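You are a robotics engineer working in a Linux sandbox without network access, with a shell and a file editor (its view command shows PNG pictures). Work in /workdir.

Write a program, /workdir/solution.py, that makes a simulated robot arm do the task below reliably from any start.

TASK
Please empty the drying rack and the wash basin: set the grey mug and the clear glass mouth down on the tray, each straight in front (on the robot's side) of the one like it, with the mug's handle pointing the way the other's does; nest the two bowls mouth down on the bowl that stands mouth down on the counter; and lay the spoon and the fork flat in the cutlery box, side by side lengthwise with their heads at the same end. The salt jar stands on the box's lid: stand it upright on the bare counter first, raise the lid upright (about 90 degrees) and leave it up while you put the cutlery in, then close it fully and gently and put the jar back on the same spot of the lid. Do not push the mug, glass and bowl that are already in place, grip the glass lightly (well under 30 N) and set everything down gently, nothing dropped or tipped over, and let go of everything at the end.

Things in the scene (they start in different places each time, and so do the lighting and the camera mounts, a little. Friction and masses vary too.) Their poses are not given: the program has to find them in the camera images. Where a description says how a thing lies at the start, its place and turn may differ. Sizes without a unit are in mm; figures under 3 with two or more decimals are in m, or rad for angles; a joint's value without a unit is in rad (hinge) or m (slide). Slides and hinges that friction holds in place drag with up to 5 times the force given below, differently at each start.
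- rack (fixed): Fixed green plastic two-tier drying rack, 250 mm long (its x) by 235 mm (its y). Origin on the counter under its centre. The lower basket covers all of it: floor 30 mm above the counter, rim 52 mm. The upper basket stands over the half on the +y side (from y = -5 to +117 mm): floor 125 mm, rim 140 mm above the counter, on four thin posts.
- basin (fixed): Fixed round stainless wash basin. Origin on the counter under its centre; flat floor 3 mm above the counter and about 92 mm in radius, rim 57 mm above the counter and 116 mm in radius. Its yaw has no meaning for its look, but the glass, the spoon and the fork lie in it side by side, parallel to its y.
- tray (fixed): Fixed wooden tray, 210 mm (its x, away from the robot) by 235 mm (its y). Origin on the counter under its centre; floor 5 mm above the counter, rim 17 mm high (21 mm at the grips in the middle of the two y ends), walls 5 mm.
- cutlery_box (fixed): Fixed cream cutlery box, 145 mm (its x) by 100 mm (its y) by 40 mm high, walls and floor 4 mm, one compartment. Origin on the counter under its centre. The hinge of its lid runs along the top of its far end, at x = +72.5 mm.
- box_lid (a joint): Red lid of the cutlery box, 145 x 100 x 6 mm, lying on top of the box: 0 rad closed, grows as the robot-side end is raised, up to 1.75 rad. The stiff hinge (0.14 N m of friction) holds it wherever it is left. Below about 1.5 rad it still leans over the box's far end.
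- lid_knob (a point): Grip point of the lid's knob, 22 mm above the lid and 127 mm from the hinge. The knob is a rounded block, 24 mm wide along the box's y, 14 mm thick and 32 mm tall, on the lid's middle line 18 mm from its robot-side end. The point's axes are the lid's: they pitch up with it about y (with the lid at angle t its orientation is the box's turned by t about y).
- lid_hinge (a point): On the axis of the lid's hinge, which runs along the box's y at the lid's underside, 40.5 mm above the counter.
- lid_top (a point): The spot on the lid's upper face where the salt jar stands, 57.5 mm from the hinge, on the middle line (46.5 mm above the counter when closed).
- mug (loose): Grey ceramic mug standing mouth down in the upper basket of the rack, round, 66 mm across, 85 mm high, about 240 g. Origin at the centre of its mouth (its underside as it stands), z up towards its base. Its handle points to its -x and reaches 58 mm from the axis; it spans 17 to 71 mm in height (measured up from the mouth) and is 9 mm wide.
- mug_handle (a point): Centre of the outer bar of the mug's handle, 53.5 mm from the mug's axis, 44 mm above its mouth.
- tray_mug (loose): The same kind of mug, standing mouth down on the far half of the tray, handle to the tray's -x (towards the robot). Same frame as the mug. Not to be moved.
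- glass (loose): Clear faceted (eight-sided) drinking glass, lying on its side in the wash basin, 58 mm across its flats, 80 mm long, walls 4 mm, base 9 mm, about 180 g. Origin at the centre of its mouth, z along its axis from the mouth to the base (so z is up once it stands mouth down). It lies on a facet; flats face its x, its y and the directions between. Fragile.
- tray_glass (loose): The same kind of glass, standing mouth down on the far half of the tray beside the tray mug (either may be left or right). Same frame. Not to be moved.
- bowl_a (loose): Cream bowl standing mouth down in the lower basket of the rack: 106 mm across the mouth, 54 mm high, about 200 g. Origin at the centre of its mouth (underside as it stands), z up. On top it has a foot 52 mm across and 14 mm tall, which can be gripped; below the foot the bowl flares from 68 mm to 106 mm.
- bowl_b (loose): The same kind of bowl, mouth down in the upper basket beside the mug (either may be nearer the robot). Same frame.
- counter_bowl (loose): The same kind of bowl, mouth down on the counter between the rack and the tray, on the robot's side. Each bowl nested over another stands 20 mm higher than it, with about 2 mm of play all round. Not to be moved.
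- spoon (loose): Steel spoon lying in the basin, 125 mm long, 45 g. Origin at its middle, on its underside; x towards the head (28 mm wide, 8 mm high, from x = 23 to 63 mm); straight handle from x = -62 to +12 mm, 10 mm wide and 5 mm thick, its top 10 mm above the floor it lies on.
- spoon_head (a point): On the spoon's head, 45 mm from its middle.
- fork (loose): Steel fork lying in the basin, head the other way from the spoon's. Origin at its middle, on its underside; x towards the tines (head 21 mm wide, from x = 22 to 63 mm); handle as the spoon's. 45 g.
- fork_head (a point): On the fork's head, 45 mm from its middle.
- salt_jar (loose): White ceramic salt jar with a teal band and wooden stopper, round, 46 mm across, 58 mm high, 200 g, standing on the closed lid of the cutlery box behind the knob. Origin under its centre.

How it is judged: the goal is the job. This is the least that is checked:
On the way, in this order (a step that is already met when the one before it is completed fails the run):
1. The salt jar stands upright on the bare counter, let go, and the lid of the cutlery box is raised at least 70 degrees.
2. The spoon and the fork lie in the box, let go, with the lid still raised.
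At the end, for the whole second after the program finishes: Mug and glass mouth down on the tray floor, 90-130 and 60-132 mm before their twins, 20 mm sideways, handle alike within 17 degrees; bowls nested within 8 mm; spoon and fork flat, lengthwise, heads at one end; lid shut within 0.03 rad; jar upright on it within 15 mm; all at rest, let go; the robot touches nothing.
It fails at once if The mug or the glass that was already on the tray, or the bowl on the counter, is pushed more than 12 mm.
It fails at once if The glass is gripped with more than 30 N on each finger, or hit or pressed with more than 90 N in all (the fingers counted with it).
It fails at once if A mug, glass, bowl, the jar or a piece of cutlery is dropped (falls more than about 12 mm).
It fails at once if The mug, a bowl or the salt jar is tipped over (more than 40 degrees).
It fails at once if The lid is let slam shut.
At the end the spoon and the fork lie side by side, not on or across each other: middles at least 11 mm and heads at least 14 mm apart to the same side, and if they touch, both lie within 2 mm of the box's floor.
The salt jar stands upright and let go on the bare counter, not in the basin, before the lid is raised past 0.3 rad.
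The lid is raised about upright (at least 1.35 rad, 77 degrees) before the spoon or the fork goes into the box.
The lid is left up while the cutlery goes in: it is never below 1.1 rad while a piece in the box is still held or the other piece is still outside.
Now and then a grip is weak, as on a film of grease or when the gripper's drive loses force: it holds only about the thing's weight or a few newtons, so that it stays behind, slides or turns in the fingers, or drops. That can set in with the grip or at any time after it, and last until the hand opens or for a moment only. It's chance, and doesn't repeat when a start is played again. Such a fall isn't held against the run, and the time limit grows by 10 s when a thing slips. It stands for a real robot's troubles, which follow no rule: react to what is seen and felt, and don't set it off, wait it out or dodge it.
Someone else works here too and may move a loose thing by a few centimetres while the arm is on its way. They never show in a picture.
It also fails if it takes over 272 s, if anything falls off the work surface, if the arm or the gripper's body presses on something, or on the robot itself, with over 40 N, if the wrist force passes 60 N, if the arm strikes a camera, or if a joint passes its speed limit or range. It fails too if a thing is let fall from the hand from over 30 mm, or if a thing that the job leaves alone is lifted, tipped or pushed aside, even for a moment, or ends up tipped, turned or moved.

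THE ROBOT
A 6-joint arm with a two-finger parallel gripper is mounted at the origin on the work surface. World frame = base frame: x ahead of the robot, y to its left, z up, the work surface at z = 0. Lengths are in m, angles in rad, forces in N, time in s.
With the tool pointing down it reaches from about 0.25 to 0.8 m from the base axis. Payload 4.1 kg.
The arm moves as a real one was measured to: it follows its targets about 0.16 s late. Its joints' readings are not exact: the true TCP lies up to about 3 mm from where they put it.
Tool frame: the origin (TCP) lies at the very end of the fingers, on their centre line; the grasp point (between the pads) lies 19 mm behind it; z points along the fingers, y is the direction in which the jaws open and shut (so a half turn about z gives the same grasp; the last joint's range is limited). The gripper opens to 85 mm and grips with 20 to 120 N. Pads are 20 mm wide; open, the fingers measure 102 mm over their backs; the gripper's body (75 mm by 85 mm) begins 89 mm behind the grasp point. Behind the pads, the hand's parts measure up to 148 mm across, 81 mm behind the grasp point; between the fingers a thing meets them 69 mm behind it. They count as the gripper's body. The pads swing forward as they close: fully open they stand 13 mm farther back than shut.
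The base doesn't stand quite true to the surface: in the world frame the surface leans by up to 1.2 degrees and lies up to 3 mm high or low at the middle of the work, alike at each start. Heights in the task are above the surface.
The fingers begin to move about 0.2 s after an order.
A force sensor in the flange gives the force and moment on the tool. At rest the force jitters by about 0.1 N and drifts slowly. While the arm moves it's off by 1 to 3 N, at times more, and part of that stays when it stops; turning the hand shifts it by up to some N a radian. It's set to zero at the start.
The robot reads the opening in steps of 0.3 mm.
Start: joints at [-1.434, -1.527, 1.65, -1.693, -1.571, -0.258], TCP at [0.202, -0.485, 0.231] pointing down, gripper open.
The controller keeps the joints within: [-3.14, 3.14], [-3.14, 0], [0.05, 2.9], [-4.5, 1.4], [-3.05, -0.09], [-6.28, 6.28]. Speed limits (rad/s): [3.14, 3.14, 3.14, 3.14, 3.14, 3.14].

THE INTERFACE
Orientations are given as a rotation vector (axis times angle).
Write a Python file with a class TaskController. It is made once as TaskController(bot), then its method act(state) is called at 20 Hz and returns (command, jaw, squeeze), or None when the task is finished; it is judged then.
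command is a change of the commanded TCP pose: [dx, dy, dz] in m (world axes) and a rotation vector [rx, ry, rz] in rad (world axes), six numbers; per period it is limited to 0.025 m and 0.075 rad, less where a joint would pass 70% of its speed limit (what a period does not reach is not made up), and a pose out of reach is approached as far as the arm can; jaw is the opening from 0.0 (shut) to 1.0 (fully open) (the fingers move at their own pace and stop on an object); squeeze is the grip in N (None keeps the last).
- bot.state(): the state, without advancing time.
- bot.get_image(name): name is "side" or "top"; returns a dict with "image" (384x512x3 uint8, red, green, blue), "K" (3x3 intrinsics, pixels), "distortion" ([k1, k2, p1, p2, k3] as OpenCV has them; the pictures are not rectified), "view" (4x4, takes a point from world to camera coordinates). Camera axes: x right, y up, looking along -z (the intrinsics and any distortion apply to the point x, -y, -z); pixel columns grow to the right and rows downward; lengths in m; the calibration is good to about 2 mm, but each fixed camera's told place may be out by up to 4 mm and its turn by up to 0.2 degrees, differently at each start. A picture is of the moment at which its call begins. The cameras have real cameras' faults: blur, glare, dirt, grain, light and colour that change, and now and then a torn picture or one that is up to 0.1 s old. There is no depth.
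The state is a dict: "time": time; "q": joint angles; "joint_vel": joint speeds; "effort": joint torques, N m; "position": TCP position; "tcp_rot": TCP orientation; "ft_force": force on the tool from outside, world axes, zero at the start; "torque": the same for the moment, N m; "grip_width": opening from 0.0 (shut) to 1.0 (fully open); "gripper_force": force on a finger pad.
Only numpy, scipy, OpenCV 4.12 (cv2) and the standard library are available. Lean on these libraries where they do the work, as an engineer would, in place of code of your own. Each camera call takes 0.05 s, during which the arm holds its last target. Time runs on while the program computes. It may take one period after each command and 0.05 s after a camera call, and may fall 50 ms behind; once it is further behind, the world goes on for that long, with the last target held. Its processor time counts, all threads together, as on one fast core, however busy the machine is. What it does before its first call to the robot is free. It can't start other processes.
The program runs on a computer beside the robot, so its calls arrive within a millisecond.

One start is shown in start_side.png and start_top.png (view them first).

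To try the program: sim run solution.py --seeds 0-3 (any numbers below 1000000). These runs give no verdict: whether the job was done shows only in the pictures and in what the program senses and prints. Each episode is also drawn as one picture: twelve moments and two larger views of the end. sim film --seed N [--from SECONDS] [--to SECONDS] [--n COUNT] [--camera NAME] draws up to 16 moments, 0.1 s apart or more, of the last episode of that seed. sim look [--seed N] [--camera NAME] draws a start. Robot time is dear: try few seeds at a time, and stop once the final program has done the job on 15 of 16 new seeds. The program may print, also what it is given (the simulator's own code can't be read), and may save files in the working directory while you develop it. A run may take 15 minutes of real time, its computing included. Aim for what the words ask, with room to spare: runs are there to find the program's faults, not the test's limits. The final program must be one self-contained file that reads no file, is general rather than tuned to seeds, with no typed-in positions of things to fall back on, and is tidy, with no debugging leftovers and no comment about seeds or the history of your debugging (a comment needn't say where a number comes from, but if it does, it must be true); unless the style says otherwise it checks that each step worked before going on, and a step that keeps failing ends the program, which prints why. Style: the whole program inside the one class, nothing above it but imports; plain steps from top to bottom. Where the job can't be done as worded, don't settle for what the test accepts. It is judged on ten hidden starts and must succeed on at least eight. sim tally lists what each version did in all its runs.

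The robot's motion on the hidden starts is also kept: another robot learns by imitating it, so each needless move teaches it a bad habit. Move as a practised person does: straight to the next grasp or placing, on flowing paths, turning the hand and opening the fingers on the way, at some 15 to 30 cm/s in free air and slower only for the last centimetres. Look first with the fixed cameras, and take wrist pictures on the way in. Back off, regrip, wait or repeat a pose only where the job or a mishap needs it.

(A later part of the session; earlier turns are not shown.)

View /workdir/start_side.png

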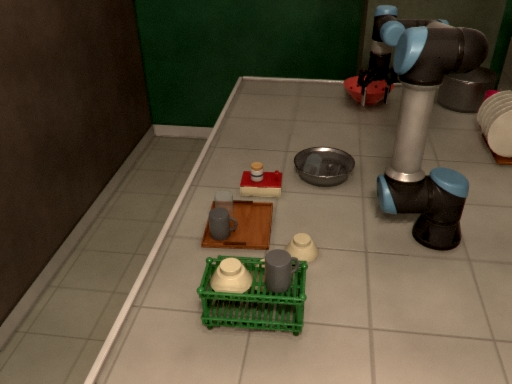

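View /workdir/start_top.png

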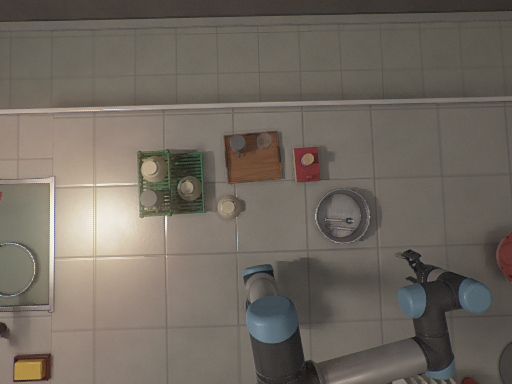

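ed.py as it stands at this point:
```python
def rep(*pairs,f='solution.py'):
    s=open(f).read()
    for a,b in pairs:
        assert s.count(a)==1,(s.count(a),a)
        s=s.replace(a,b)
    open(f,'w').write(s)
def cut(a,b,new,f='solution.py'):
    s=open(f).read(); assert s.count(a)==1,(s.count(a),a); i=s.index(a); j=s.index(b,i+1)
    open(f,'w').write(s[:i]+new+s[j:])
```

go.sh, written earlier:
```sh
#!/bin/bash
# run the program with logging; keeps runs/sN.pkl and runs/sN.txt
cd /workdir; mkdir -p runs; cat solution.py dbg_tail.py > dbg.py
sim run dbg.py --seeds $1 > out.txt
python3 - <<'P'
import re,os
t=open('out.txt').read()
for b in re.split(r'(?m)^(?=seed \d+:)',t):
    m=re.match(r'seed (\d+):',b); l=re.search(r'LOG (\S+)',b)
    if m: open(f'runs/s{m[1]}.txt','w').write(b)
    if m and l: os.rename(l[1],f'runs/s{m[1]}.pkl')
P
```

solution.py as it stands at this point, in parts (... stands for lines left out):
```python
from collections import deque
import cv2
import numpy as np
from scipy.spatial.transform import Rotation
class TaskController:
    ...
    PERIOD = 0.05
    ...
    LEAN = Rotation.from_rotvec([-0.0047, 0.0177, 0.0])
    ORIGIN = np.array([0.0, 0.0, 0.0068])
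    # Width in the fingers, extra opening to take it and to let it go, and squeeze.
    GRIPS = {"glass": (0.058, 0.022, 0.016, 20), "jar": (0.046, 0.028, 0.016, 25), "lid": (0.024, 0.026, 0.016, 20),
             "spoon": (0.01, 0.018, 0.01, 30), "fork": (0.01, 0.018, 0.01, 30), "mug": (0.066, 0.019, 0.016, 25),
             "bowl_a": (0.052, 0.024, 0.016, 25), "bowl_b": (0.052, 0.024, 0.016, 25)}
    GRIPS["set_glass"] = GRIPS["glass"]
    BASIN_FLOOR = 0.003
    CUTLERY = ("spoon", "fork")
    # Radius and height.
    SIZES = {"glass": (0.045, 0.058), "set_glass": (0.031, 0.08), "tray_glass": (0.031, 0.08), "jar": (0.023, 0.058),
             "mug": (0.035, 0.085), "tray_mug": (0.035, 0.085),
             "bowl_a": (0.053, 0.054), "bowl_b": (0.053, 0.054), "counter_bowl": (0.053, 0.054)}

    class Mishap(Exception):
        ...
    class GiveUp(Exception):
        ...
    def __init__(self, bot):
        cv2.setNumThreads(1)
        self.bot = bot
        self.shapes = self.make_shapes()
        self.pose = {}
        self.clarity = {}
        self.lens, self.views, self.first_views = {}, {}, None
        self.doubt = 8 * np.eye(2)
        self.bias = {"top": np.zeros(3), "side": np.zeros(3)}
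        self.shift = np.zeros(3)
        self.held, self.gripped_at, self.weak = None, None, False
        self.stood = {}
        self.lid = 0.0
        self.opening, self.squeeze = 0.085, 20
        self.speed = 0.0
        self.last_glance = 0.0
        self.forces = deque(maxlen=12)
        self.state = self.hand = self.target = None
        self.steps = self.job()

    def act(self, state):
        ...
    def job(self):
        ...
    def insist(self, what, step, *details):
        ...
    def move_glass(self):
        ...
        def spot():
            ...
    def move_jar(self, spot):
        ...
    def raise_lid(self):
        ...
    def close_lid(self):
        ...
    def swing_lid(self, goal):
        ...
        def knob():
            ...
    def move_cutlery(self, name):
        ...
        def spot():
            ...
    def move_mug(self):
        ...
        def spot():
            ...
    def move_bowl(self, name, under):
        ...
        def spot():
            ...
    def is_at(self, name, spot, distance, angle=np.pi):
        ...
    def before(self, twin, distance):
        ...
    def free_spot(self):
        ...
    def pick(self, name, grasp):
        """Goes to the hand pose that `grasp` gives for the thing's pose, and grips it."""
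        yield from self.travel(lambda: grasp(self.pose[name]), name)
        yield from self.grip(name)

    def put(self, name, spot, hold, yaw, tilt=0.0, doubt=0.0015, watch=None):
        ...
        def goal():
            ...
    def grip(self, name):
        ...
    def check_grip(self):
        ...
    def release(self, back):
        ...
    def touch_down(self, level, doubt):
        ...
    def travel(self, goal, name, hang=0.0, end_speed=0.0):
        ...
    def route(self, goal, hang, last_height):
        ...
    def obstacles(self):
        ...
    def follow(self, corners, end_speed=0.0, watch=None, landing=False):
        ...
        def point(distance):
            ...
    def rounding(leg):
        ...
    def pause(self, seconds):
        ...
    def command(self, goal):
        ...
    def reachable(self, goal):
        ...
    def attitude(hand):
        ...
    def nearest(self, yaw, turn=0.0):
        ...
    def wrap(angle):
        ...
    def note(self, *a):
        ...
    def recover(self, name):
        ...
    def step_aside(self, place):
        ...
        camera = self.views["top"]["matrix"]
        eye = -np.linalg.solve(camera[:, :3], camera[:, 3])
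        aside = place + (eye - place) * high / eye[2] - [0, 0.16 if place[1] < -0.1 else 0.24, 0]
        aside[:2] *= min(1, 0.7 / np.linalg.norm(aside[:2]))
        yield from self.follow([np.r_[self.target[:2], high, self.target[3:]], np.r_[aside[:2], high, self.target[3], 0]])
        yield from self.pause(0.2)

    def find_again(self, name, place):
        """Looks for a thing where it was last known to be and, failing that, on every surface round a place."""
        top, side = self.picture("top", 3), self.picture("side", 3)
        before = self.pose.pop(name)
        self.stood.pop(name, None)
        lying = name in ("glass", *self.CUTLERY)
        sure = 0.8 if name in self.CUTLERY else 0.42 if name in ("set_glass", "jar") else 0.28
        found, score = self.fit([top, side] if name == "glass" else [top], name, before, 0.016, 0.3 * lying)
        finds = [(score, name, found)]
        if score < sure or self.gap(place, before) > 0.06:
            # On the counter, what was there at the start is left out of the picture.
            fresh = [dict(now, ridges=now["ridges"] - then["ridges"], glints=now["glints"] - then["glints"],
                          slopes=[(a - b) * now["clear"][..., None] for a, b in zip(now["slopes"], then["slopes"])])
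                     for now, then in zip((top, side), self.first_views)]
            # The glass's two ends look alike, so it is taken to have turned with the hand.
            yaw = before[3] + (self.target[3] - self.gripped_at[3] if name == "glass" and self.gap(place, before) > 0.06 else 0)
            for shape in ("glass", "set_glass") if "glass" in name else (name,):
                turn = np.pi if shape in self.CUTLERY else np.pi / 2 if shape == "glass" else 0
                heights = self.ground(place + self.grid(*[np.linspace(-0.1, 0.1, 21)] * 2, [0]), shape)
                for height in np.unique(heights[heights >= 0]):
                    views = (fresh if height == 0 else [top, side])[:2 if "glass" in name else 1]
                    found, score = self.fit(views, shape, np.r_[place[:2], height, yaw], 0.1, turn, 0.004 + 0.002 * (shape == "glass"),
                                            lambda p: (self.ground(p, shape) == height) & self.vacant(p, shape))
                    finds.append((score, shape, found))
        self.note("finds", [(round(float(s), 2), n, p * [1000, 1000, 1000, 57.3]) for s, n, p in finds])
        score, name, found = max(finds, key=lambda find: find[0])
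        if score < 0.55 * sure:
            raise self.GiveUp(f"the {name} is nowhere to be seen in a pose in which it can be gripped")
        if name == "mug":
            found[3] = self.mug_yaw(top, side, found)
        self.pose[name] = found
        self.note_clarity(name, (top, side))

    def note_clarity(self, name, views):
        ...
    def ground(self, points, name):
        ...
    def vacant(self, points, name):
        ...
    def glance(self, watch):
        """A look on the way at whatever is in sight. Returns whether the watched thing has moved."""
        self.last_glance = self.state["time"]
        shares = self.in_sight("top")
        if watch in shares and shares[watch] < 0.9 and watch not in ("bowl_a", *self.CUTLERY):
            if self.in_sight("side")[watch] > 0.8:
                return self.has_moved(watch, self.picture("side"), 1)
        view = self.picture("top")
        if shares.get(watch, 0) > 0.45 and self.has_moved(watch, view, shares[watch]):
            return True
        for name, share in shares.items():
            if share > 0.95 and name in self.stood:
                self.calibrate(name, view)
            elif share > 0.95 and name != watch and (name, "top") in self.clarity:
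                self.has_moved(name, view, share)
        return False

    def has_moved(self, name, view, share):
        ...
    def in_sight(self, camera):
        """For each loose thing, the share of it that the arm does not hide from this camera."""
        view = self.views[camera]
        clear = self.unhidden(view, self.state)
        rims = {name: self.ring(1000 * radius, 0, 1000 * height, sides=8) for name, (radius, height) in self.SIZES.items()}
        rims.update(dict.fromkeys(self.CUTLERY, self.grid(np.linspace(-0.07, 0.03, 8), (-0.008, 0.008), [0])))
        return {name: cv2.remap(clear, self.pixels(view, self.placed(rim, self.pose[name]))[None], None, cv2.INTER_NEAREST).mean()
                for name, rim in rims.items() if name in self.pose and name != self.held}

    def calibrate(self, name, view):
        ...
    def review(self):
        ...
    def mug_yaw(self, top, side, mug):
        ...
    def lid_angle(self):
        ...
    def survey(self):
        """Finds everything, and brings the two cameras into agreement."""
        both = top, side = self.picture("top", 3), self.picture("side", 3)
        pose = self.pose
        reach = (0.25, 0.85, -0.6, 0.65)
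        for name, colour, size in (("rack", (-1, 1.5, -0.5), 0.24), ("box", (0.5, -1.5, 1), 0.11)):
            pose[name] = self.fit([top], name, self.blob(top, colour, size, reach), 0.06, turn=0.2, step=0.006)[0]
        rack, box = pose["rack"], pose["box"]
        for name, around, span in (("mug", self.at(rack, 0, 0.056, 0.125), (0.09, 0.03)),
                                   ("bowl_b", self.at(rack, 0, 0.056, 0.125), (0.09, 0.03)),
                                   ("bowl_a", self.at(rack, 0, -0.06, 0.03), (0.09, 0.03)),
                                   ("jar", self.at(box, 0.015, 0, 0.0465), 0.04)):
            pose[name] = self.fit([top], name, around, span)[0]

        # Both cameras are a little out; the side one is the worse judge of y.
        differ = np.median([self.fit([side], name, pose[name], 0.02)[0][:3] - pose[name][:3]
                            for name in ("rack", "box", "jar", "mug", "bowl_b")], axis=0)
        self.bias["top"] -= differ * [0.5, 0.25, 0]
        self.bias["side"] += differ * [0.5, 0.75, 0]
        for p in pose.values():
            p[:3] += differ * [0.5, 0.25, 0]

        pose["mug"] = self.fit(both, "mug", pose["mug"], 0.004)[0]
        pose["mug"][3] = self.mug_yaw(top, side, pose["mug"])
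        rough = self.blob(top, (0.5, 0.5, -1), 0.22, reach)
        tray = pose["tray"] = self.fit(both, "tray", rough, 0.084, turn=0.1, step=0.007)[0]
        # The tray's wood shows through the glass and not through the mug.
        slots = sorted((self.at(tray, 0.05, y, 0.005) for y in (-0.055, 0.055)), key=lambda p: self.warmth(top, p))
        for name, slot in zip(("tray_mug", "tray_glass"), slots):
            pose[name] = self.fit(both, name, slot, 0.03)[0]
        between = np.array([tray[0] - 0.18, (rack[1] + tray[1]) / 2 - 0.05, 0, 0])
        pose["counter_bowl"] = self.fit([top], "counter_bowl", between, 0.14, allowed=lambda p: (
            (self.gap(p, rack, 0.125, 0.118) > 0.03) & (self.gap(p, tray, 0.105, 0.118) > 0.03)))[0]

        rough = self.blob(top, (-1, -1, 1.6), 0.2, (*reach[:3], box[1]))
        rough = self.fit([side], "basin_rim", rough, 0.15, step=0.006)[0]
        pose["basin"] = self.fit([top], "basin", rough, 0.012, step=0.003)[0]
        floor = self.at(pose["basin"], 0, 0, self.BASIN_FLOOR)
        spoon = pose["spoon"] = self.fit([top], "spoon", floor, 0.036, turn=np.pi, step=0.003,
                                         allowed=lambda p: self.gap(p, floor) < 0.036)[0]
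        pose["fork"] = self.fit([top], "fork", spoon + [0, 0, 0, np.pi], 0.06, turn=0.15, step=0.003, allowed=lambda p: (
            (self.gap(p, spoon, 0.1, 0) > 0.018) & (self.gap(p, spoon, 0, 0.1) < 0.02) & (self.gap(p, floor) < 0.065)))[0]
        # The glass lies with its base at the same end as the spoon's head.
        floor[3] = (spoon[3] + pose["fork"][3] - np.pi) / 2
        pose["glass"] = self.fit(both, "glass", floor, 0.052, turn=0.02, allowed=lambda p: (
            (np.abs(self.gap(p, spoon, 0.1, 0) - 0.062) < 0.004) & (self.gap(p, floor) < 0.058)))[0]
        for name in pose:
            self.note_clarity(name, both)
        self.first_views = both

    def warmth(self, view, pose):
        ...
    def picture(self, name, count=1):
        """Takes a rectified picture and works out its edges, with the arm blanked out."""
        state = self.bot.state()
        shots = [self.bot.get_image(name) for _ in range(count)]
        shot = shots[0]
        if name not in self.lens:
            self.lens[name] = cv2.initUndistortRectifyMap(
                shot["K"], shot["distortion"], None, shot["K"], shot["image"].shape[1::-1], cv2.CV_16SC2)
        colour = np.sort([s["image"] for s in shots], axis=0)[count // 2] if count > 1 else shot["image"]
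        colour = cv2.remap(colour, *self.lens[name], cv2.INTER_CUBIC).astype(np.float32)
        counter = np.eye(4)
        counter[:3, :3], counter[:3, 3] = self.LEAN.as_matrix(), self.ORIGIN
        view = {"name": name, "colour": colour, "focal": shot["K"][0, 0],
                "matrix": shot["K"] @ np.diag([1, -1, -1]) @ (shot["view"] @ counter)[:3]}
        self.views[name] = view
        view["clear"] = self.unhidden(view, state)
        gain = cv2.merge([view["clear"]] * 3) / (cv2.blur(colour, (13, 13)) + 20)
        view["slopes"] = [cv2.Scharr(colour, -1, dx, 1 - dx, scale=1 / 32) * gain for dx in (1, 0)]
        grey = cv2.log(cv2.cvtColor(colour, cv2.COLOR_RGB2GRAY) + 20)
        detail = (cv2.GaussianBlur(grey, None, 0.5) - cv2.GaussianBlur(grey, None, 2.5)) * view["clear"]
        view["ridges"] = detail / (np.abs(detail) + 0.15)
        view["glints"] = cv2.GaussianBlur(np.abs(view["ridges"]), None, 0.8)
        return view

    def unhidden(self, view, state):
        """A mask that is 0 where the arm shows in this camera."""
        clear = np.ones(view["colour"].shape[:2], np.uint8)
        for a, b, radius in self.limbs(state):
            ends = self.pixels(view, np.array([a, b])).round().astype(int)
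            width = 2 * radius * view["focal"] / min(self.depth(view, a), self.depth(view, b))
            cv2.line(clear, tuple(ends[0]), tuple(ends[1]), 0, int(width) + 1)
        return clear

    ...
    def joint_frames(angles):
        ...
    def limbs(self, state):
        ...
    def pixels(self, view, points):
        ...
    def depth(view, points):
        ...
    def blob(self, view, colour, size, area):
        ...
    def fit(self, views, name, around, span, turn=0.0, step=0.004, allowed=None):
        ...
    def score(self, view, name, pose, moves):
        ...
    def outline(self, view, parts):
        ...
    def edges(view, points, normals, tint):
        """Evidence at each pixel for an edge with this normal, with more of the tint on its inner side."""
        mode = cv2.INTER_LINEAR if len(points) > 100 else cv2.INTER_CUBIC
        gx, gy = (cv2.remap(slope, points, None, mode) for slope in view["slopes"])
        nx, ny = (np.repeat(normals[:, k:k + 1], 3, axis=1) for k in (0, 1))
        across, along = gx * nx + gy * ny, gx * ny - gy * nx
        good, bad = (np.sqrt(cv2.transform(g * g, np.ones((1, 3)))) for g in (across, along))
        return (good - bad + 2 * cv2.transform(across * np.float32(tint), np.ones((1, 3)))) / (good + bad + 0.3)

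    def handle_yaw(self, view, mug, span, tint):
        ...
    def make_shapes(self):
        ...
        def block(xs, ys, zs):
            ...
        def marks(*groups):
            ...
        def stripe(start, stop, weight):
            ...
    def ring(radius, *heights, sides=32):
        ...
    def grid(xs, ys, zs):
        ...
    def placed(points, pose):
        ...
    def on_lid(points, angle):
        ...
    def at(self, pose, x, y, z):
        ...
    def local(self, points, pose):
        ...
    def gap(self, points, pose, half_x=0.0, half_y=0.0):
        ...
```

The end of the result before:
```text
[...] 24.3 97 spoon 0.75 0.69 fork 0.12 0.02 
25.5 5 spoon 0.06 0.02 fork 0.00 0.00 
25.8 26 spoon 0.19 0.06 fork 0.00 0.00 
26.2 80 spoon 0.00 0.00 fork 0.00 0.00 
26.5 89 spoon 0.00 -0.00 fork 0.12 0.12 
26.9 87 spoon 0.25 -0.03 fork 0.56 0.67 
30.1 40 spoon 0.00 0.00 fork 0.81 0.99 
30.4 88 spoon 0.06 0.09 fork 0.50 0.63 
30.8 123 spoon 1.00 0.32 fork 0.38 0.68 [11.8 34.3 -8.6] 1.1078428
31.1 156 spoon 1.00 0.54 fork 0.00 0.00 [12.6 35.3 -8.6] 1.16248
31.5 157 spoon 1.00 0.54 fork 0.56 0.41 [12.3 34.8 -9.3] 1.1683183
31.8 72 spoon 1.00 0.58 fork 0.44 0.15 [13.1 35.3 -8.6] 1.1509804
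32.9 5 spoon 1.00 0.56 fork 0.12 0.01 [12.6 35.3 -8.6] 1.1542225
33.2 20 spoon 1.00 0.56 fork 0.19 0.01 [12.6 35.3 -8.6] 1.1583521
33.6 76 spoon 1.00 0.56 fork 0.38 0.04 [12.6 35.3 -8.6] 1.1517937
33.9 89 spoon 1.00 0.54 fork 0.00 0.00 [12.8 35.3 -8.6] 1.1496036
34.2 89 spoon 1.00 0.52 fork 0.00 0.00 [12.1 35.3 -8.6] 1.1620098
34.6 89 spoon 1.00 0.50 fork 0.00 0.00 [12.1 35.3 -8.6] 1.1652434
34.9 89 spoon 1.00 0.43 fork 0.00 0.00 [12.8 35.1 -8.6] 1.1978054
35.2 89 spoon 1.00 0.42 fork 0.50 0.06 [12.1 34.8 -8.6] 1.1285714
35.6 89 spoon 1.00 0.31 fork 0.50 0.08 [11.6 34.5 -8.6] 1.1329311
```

```bash
cd /workdir; python3 - <<'E'
from ed import *
cut("    def find_again(",'        self.note("finds"','''    def find_again(self, name, place):
        """Looks for a thing where it was last known to be and, failing that, on every surface round a place."""
        both = top, side = self.picture("top", 3), self.picture("side", 3)
        changes = [self.changes(view) for view in both]
        before = self.pose.pop(name)
        self.stood.pop(name, None)

        def views(height):
            faint = height == 0 or name in self.CUTLERY
            return (changes if faint and height != self.taken_from else both)[:2 if name == "glass" else 1]

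        sure = 0.8 if name in self.CUTLERY else 0.42 if name in ("set_glass", "jar") else 0.28
        found, score = self.fit(views(before[2]), name, before, 0.016, 0.3 * (name in ("glass", *self.CUTLERY)))
        finds = [(score, name, found)]
        carried = self.gap(place, before) > 0.06
        if score < sure or carried:
            # The glass's two ends look alike, so it is taken to have turned with the hand.
            yaw = before[3] + (self.target[3] - self.gripped_at[3] if name == "glass" and carried else 0)
            for shape in ("glass", "set_glass") if "glass" in name else (name,):
                turn = np.pi if shape in self.CUTLERY else np.pi / 2 if shape == "glass" else 0
                heights = self.ground(place + self.grid(*[np.linspace(-0.1, 0.1, 21)] * 2, [0]), shape)
                for height in np.unique(heights[heights >= 0]):
                    found, score = self.fit(views(height), shape, np.r_[place[:2], height, yaw], 0.1, turn,
                                            step=0.007 if shape == "glass" else 0.004,
                                            allowed=lambda p: (self.ground(p, shape) == height) & self.vacant(p, shape))
                    finds.append((score, shape, found))
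''')
rep(("        self.first_views = both\n","        self.backdrop = {view[\"name\"]: view for view in both}\n"),
("self.lens, self.views, self.first_views = {}, {}, None","self.lens, self.views, self.backdrop = {}, {}, {}"),
("self.held, self.gripped_at, self.weak = None, None, False","self.held, self.gripped_at, self.taken_from, self.weak = None, None, None, False"),
('''        yield from self.travel(lambda: grasp(self.pose[name]), name)
''','''        self.taken_from, self.gripped_at = self.pose[name][2], grasp(self.pose[name])
        yield from self.travel(lambda: grasp(self.pose[name]), name)
'''),
('''        view = self.picture("top")
        if shares.get''','''        view = self.picture("top")
        if not self.held:
            for layer in self.LAYERS:
                cv2.copyTo(view[layer], view["clear"], self.backdrop["top"][layer])
        if shares.get'''),
('''        view["slopes"] = [cv2.Scharr(colour, -1, dx, 1 - dx, scale=1 / 32) * gain for dx in (1, 0)]''','''        view["gx"], view["gy"] = (cv2.Scharr(colour, -1, dx, 1 - dx, scale=1 / 32) * gain for dx in (1, 0))'''),
('(cv2.remap(slope, points, None, mode) for slope in view["slopes"])','(cv2.remap(view[layer], points, None, mode) for layer in ("gx", "gy"))'),
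('''    BASIN_FLOOR = 0.003
''','''    LAYERS = ("gx", "gy", "ridges", "glints")
    BASIN_FLOOR = 0.003
'''),
('''    def unhidden(''','''    def changes(self, view):
        """The view without what was already there before the hand took its last thing."""
        backdrop = self.backdrop[view["name"]]
        return view | {layer: cv2.subtract(view[layer], backdrop[layer], mask=view["clear"]) for layer in self.LAYERS}

    def unhidden('''),
("np.linspace(-0.07, 0.03, 8)","np.linspace(-0.07, 0.015, 8)"))
E
time ./go.sh 5-8; cat out.txt
```

```text
seed 5: ran (83.95 s, 0.35 s of it while the program computed)
  peaks (forces smoothed over 0.04 s; joint_speed as a share of its limit): {'wrist_N': 16.33, 'joint_speed': 0.55}
  printed:
    LOG runs/19412445750.pkl
    0.0 handle -106.86 0.13
    3.5 glass grip 56.76 22.55 [-0.  -0.3  2. ]
    9.2 set_glass touched -0.70 [-1.4 -0.7  8.6]
    9.9 calib set_glass top [ 0.2 -1.8] 0.64 shift [0. 0.]
    12.9 jar grip 44.43 26.00 [0.1 0.2 3. ]
    15.8 jar touched 0.49 [-1.2  0.9  9.6]
    19.2 lid grip 22.36 23.55 [-2.1 -4.7  2.9]
    21.6 swing 1.65 [ 0.1 -0.6  1. ] -5.56 -4.52 154.91
    22.2 lid 1.58 0.77
    22.3 calib jar top [-0.2  1. ] 0.66 shift [ 0.2 -1.6]
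    23.4    glance spoon top 0.69 1.00 0.30
    23.4    search spoon top [-0.2  1.2] 0.93 0.94 1.36 1.00
    24.1    glance spoon top 0.74 0.56 0.19
    24.4    glance spoon top 0.75 1.00 0.14
    25.7 spoon grip 6.88 31.95 [-0.4  0.3  3.3]
    30.1 spoon touched 0.01 [-0.7  0.3  5.1]
    34.1 fork grip 6.88 32.07 [0.1 1.7 3.1]
    38.9 fork touched -0.10 [-0.9 -0.1  6.3]
    39.6 lid 1.58 0.75
    41.8 lid grip 22.36 22.89 [ 0.  -2.4  1.3]
    45.1 swing -0.07 [-2.3 -0.7  0.8] 4.61 11.61 57.31
    45.9 lid 0.02 1.22
    48.8 jar grip 44.43 25.57 [-0.8  0.7  6.2]
    51.4 jar touched 1.62 [-0.8  0.9  5.7]
    53.1 calib jar top [ 1.2 -1.3] 0.74 shift [ 0.1 -1.6]
    56.6 mug grip 64.50 28.77 [ 0.5 -0.6  5.2]
    59.4 askew -55.29 0.09
    60.6 mug touched 0.57 [-1.3 -0.2  5.3]
    64.0 bowl_a grip 49.59 26.41 [0.4 0.3 5.7]
    64.0 calib mug top [0.8 1. ] 0.39 shift [ 0.8 -1.5]
    66.3 bowl_a touched 3.84 [-1.9  0.1  9.5]
    69.8 bowl_b grip 49.30 27.31 [0.6 0.6 4.3]
    73.5 bowl_b touched 0.79 [-0.6 -0.4  7.4]
    74.5 review ['bowl_a', 'bowl_b', 'counter_bowl'] [-106.3    0.8    0. ] -177.99 [-102.    -0.5    0. ] [21.9 -2.1 46.5]
    77.6 mug grip 64.50 29.54 [0.1 0.6 3.9]
    80.8 askew 57.01 -0.01
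    81.9 mug touched 0.84 [-0.1 -0.3  4.6]
    Done.
seed 6: ran (75.21 s, 0.36 s of it while the program computed)
  peaks (forces smoothed over 0.04 s; joint_speed as a share of its limit): {'wrist_N': 16.46, 'joint_speed': 0.51}
  printed:
    LOG runs/19412285227.pkl
    0.0 handle -48.70 0.59
    2.1    glance spoon top 0.76 1.00 0.20
    4.2 glass grip 56.76 22.45 [0.8 0.8 3. ]
    9.3 set_glass touched -2.42 [-1.2 -1.4  9.9]
    10.1 calib set_glass top [ 0.2 -3.2] 0.90 shift [0. 0.]
    12.9 jar grip 44.43 25.95 [0.5 0.1 2.5]
    15.7 jar touched 0.57 [-1.2  1.   6.8]
    19.2 lid grip 22.36 22.64 [-4.2 10.8 10.1]
    21.5 swing 1.65 [-0.1  1.1  0.4] -4.59 -3.87 154.41
    22.2 lid 1.56 0.86
    22.3 calib jar top [ 0.8 -0.5] 0.67 shift [ 0.2 -2.9]
    25.1 spoon grip 6.88 31.97 [ 0.2 -0.2  3.2]
    29.0 spoon touched 0.02 [-1.6 -0.4  4.5]
    32.3 fork grip 6.88 32.08 [0.2 0.4 2.7]
    37.4 fork touched 0.03 [-0.9  0.1  4.5]
    38.1 lid 1.56 0.87
    40.3 lid grip 22.36 23.09 [-0.7  3.6  3. ]
    44.1 swing -0.10 [-3.4  1.4  1.3] 5.12 11.32 53.85
    44.8 lid 0.00 1.03
    47.7 jar grip 44.43 25.13 [-1.   1.   6.5]
    50.6 jar touched 0.16 [-0.2  0.4  5.9]
    52.4 calib jar top [1.  0.5] 0.83 shift [ 0.7 -2.9]
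    55.1 mug grip 64.50 29.66 [-0.2  0.1  3.5]
    57.8 askew -1.15 0.14
    59.0 mug touched 0.80 [-2.2 -0.6  5.7]
    61.4 calib mug top [0.5 1. ] 0.57 shift [ 1.3 -2.8]
    62.6 bowl_a grip 49.30 26.83 [-1.1  0.5  5.5]
    65.6 bowl_a touched 0.64 [-2.2 -0.2 10.2]
    66.4    glance jar top 0.70 1.00 0.34
    69.1 bowl_b grip 49.59 26.63 [-0.4 -0.6  5.9]
    70.5    glance mug top 0.79 1.00 0.31
    70.8    glance bowl_a top 0.57 0.75 0.17
    70.8    search bowl_a top [-0.5 -1. ] 0.17 0.17 0.30 0.75
    72.7 bowl_b touched 0.66 [-2.1  0.5 10.3]
    73.7 review ['bowl_a', 'bowl_b', 'counter_bowl'] [-103.2    0.     0. ] 0.48 [-100.9   -2.8    0. ] [21.2 -1.1 46.5]
    Done.
seed 7: ran (82.81 s, 0.31 s of it while the program computed)
  peaks (forces smoothed over 0.04 s; joint_speed as a share of its limit): {'wrist_N': 22.52, 'joint_speed': 0.6}
  printed:
    LOG runs/19412098134.pkl
    0.0 handle 23.49 0.48
    3.9 glass grip 56.76 23.25 [-0.5 -0.9  2. ]
    9.8 set_glass touched 2.60 [-1.3 -0.7  8.7]
    10.6 calib set_glass top [ 0.8 -3.3] 0.81 shift [0. 0.]
    11.1    glance jar side 0.77 1 0.15
    13.4 jar grip 44.43 26.10 [ 0.7 -0.6  3.6]
    16.2 jar touched 0.60 [-0.9  1.1  5.6]
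    19.7 lid grip 22.36 22.46 [-2.5  2.6  4.6]
    22.0 swing 1.65 [0.1 0.  0.7] -8.37 -6.86 154.68
    22.6 lid 1.56 0.85
    22.7 calib jar top [0.5 0.8] 0.72 shift [ 0.7 -2.9]
    25.6 spoon grip 6.88 31.94 [-0.1  0.2  3.8]
    29.3 spoon touched -0.03 [-0.5  0.3  4.8]
    32.5 fork grip 6.88 32.03 [-0.5  0.7  2.7]
    37.8 fork touched -0.12 [-1.   1.1  6.1]
    38.5 lid 1.56 0.82
    40.7 lid grip 22.36 22.87 [-0.  -1.4  1.9]
    44.6 swing -0.10 [-3.8  0.4  1.3] 7.66 12.16 53.30
    45.2 lid 0.02 1.10
    48.2 jar grip 44.43 25.14 [-1.1  0.7  6.7]
    51.1 jar touched 0.20 [-1.6  0.8  6.2]
    52.9 calib jar top [ 1. -1.] 0.85 shift [ 1.  -2.9]
    55.7 mug grip 64.50 29.07 [-0.2  0.1  4.7]
    58.4 askew -19.19 0.66
    59.5 mug touched 6.30 [-4.7  0.2 26.8]
    60.3 s, trying to set the mug on the tray: it may have shifted in the fingers.
    62.3 finds [(0.48, 'mug', array([587.1,  42.2,   5. ,  -2.9]))]
    65.2 mug grip 64.50 28.94 [ 0.6 -0.6  5.6]
    66.2 askew -23.20 0.21
    67.4 mug touched 0.55 [-1.6 -0.2  6.2]
    69.2 calib mug top [-0.2  2. ] 0.47 shift [ 1.6 -2.9]
    71.0 bowl_a grip 49.59 25.19 [-1.3 -0.2  7.8]
    71.8    glance counter_bowl top 0.64 0.62 0.15
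    71.8    search counter_bowl top [-0.5 -1.5] 0.15 0.16 0.24 0.62
    73.7 bowl_a touched 0.55 [-2.2 -0.5  9.4]
    76.9 bowl_b grip 49.30 26.79 [-0.7 -0.7  5.7]
    78.3    glance bowl_a top 0.74 0.62 0.20
    80.3 bowl_b touched 0.62 [-2.1  0.5 11.1]
    81.3 review ['bowl_a', 'bowl_b', 'counter_bowl'] [-106.8    1.5    0. ] -1.52 [-102.1   -3.     0. ] [16.7 -1.5 46.5]
    Done.
seed 8: stopped at 4.48 s: the force at the wrist passed 60 N (4.48 s, 0.37 s of it while the program computed)
  peaks (forces smoothed over 0.04 s; joint_speed as a share of its limit): {'wrist_N': 60.12, 'joint_speed': 0.46}
  printed:
    LOG runs/19412347987.pkl
    0.0 handle 23.49 0.66
    2.8    glance glass side 0.68 1 0.08
    2.8    search glass side [-0.2  1.2] 0.35 0.35 0.52 1
    3.9 glass grip 56.76 22.87 [0.5 0.4 2. ]
    4.2 WEAK 9.33
    4.2 s, trying to set the glass on the tray: the grip is weak.
seed 5 drawn, picture: /workdir/pics/film_38_5.png
seed 6 drawn, picture: /workdir/pics/film_38_6.png
seed 7 drawn, picture: /workdir/pics/film_38_7.png
seed 8 drawn, picture: /workdir/pics/film_38_8.png
4 run

real	3m40.433s
user	0m0.094s
sys	0m0.038s
```

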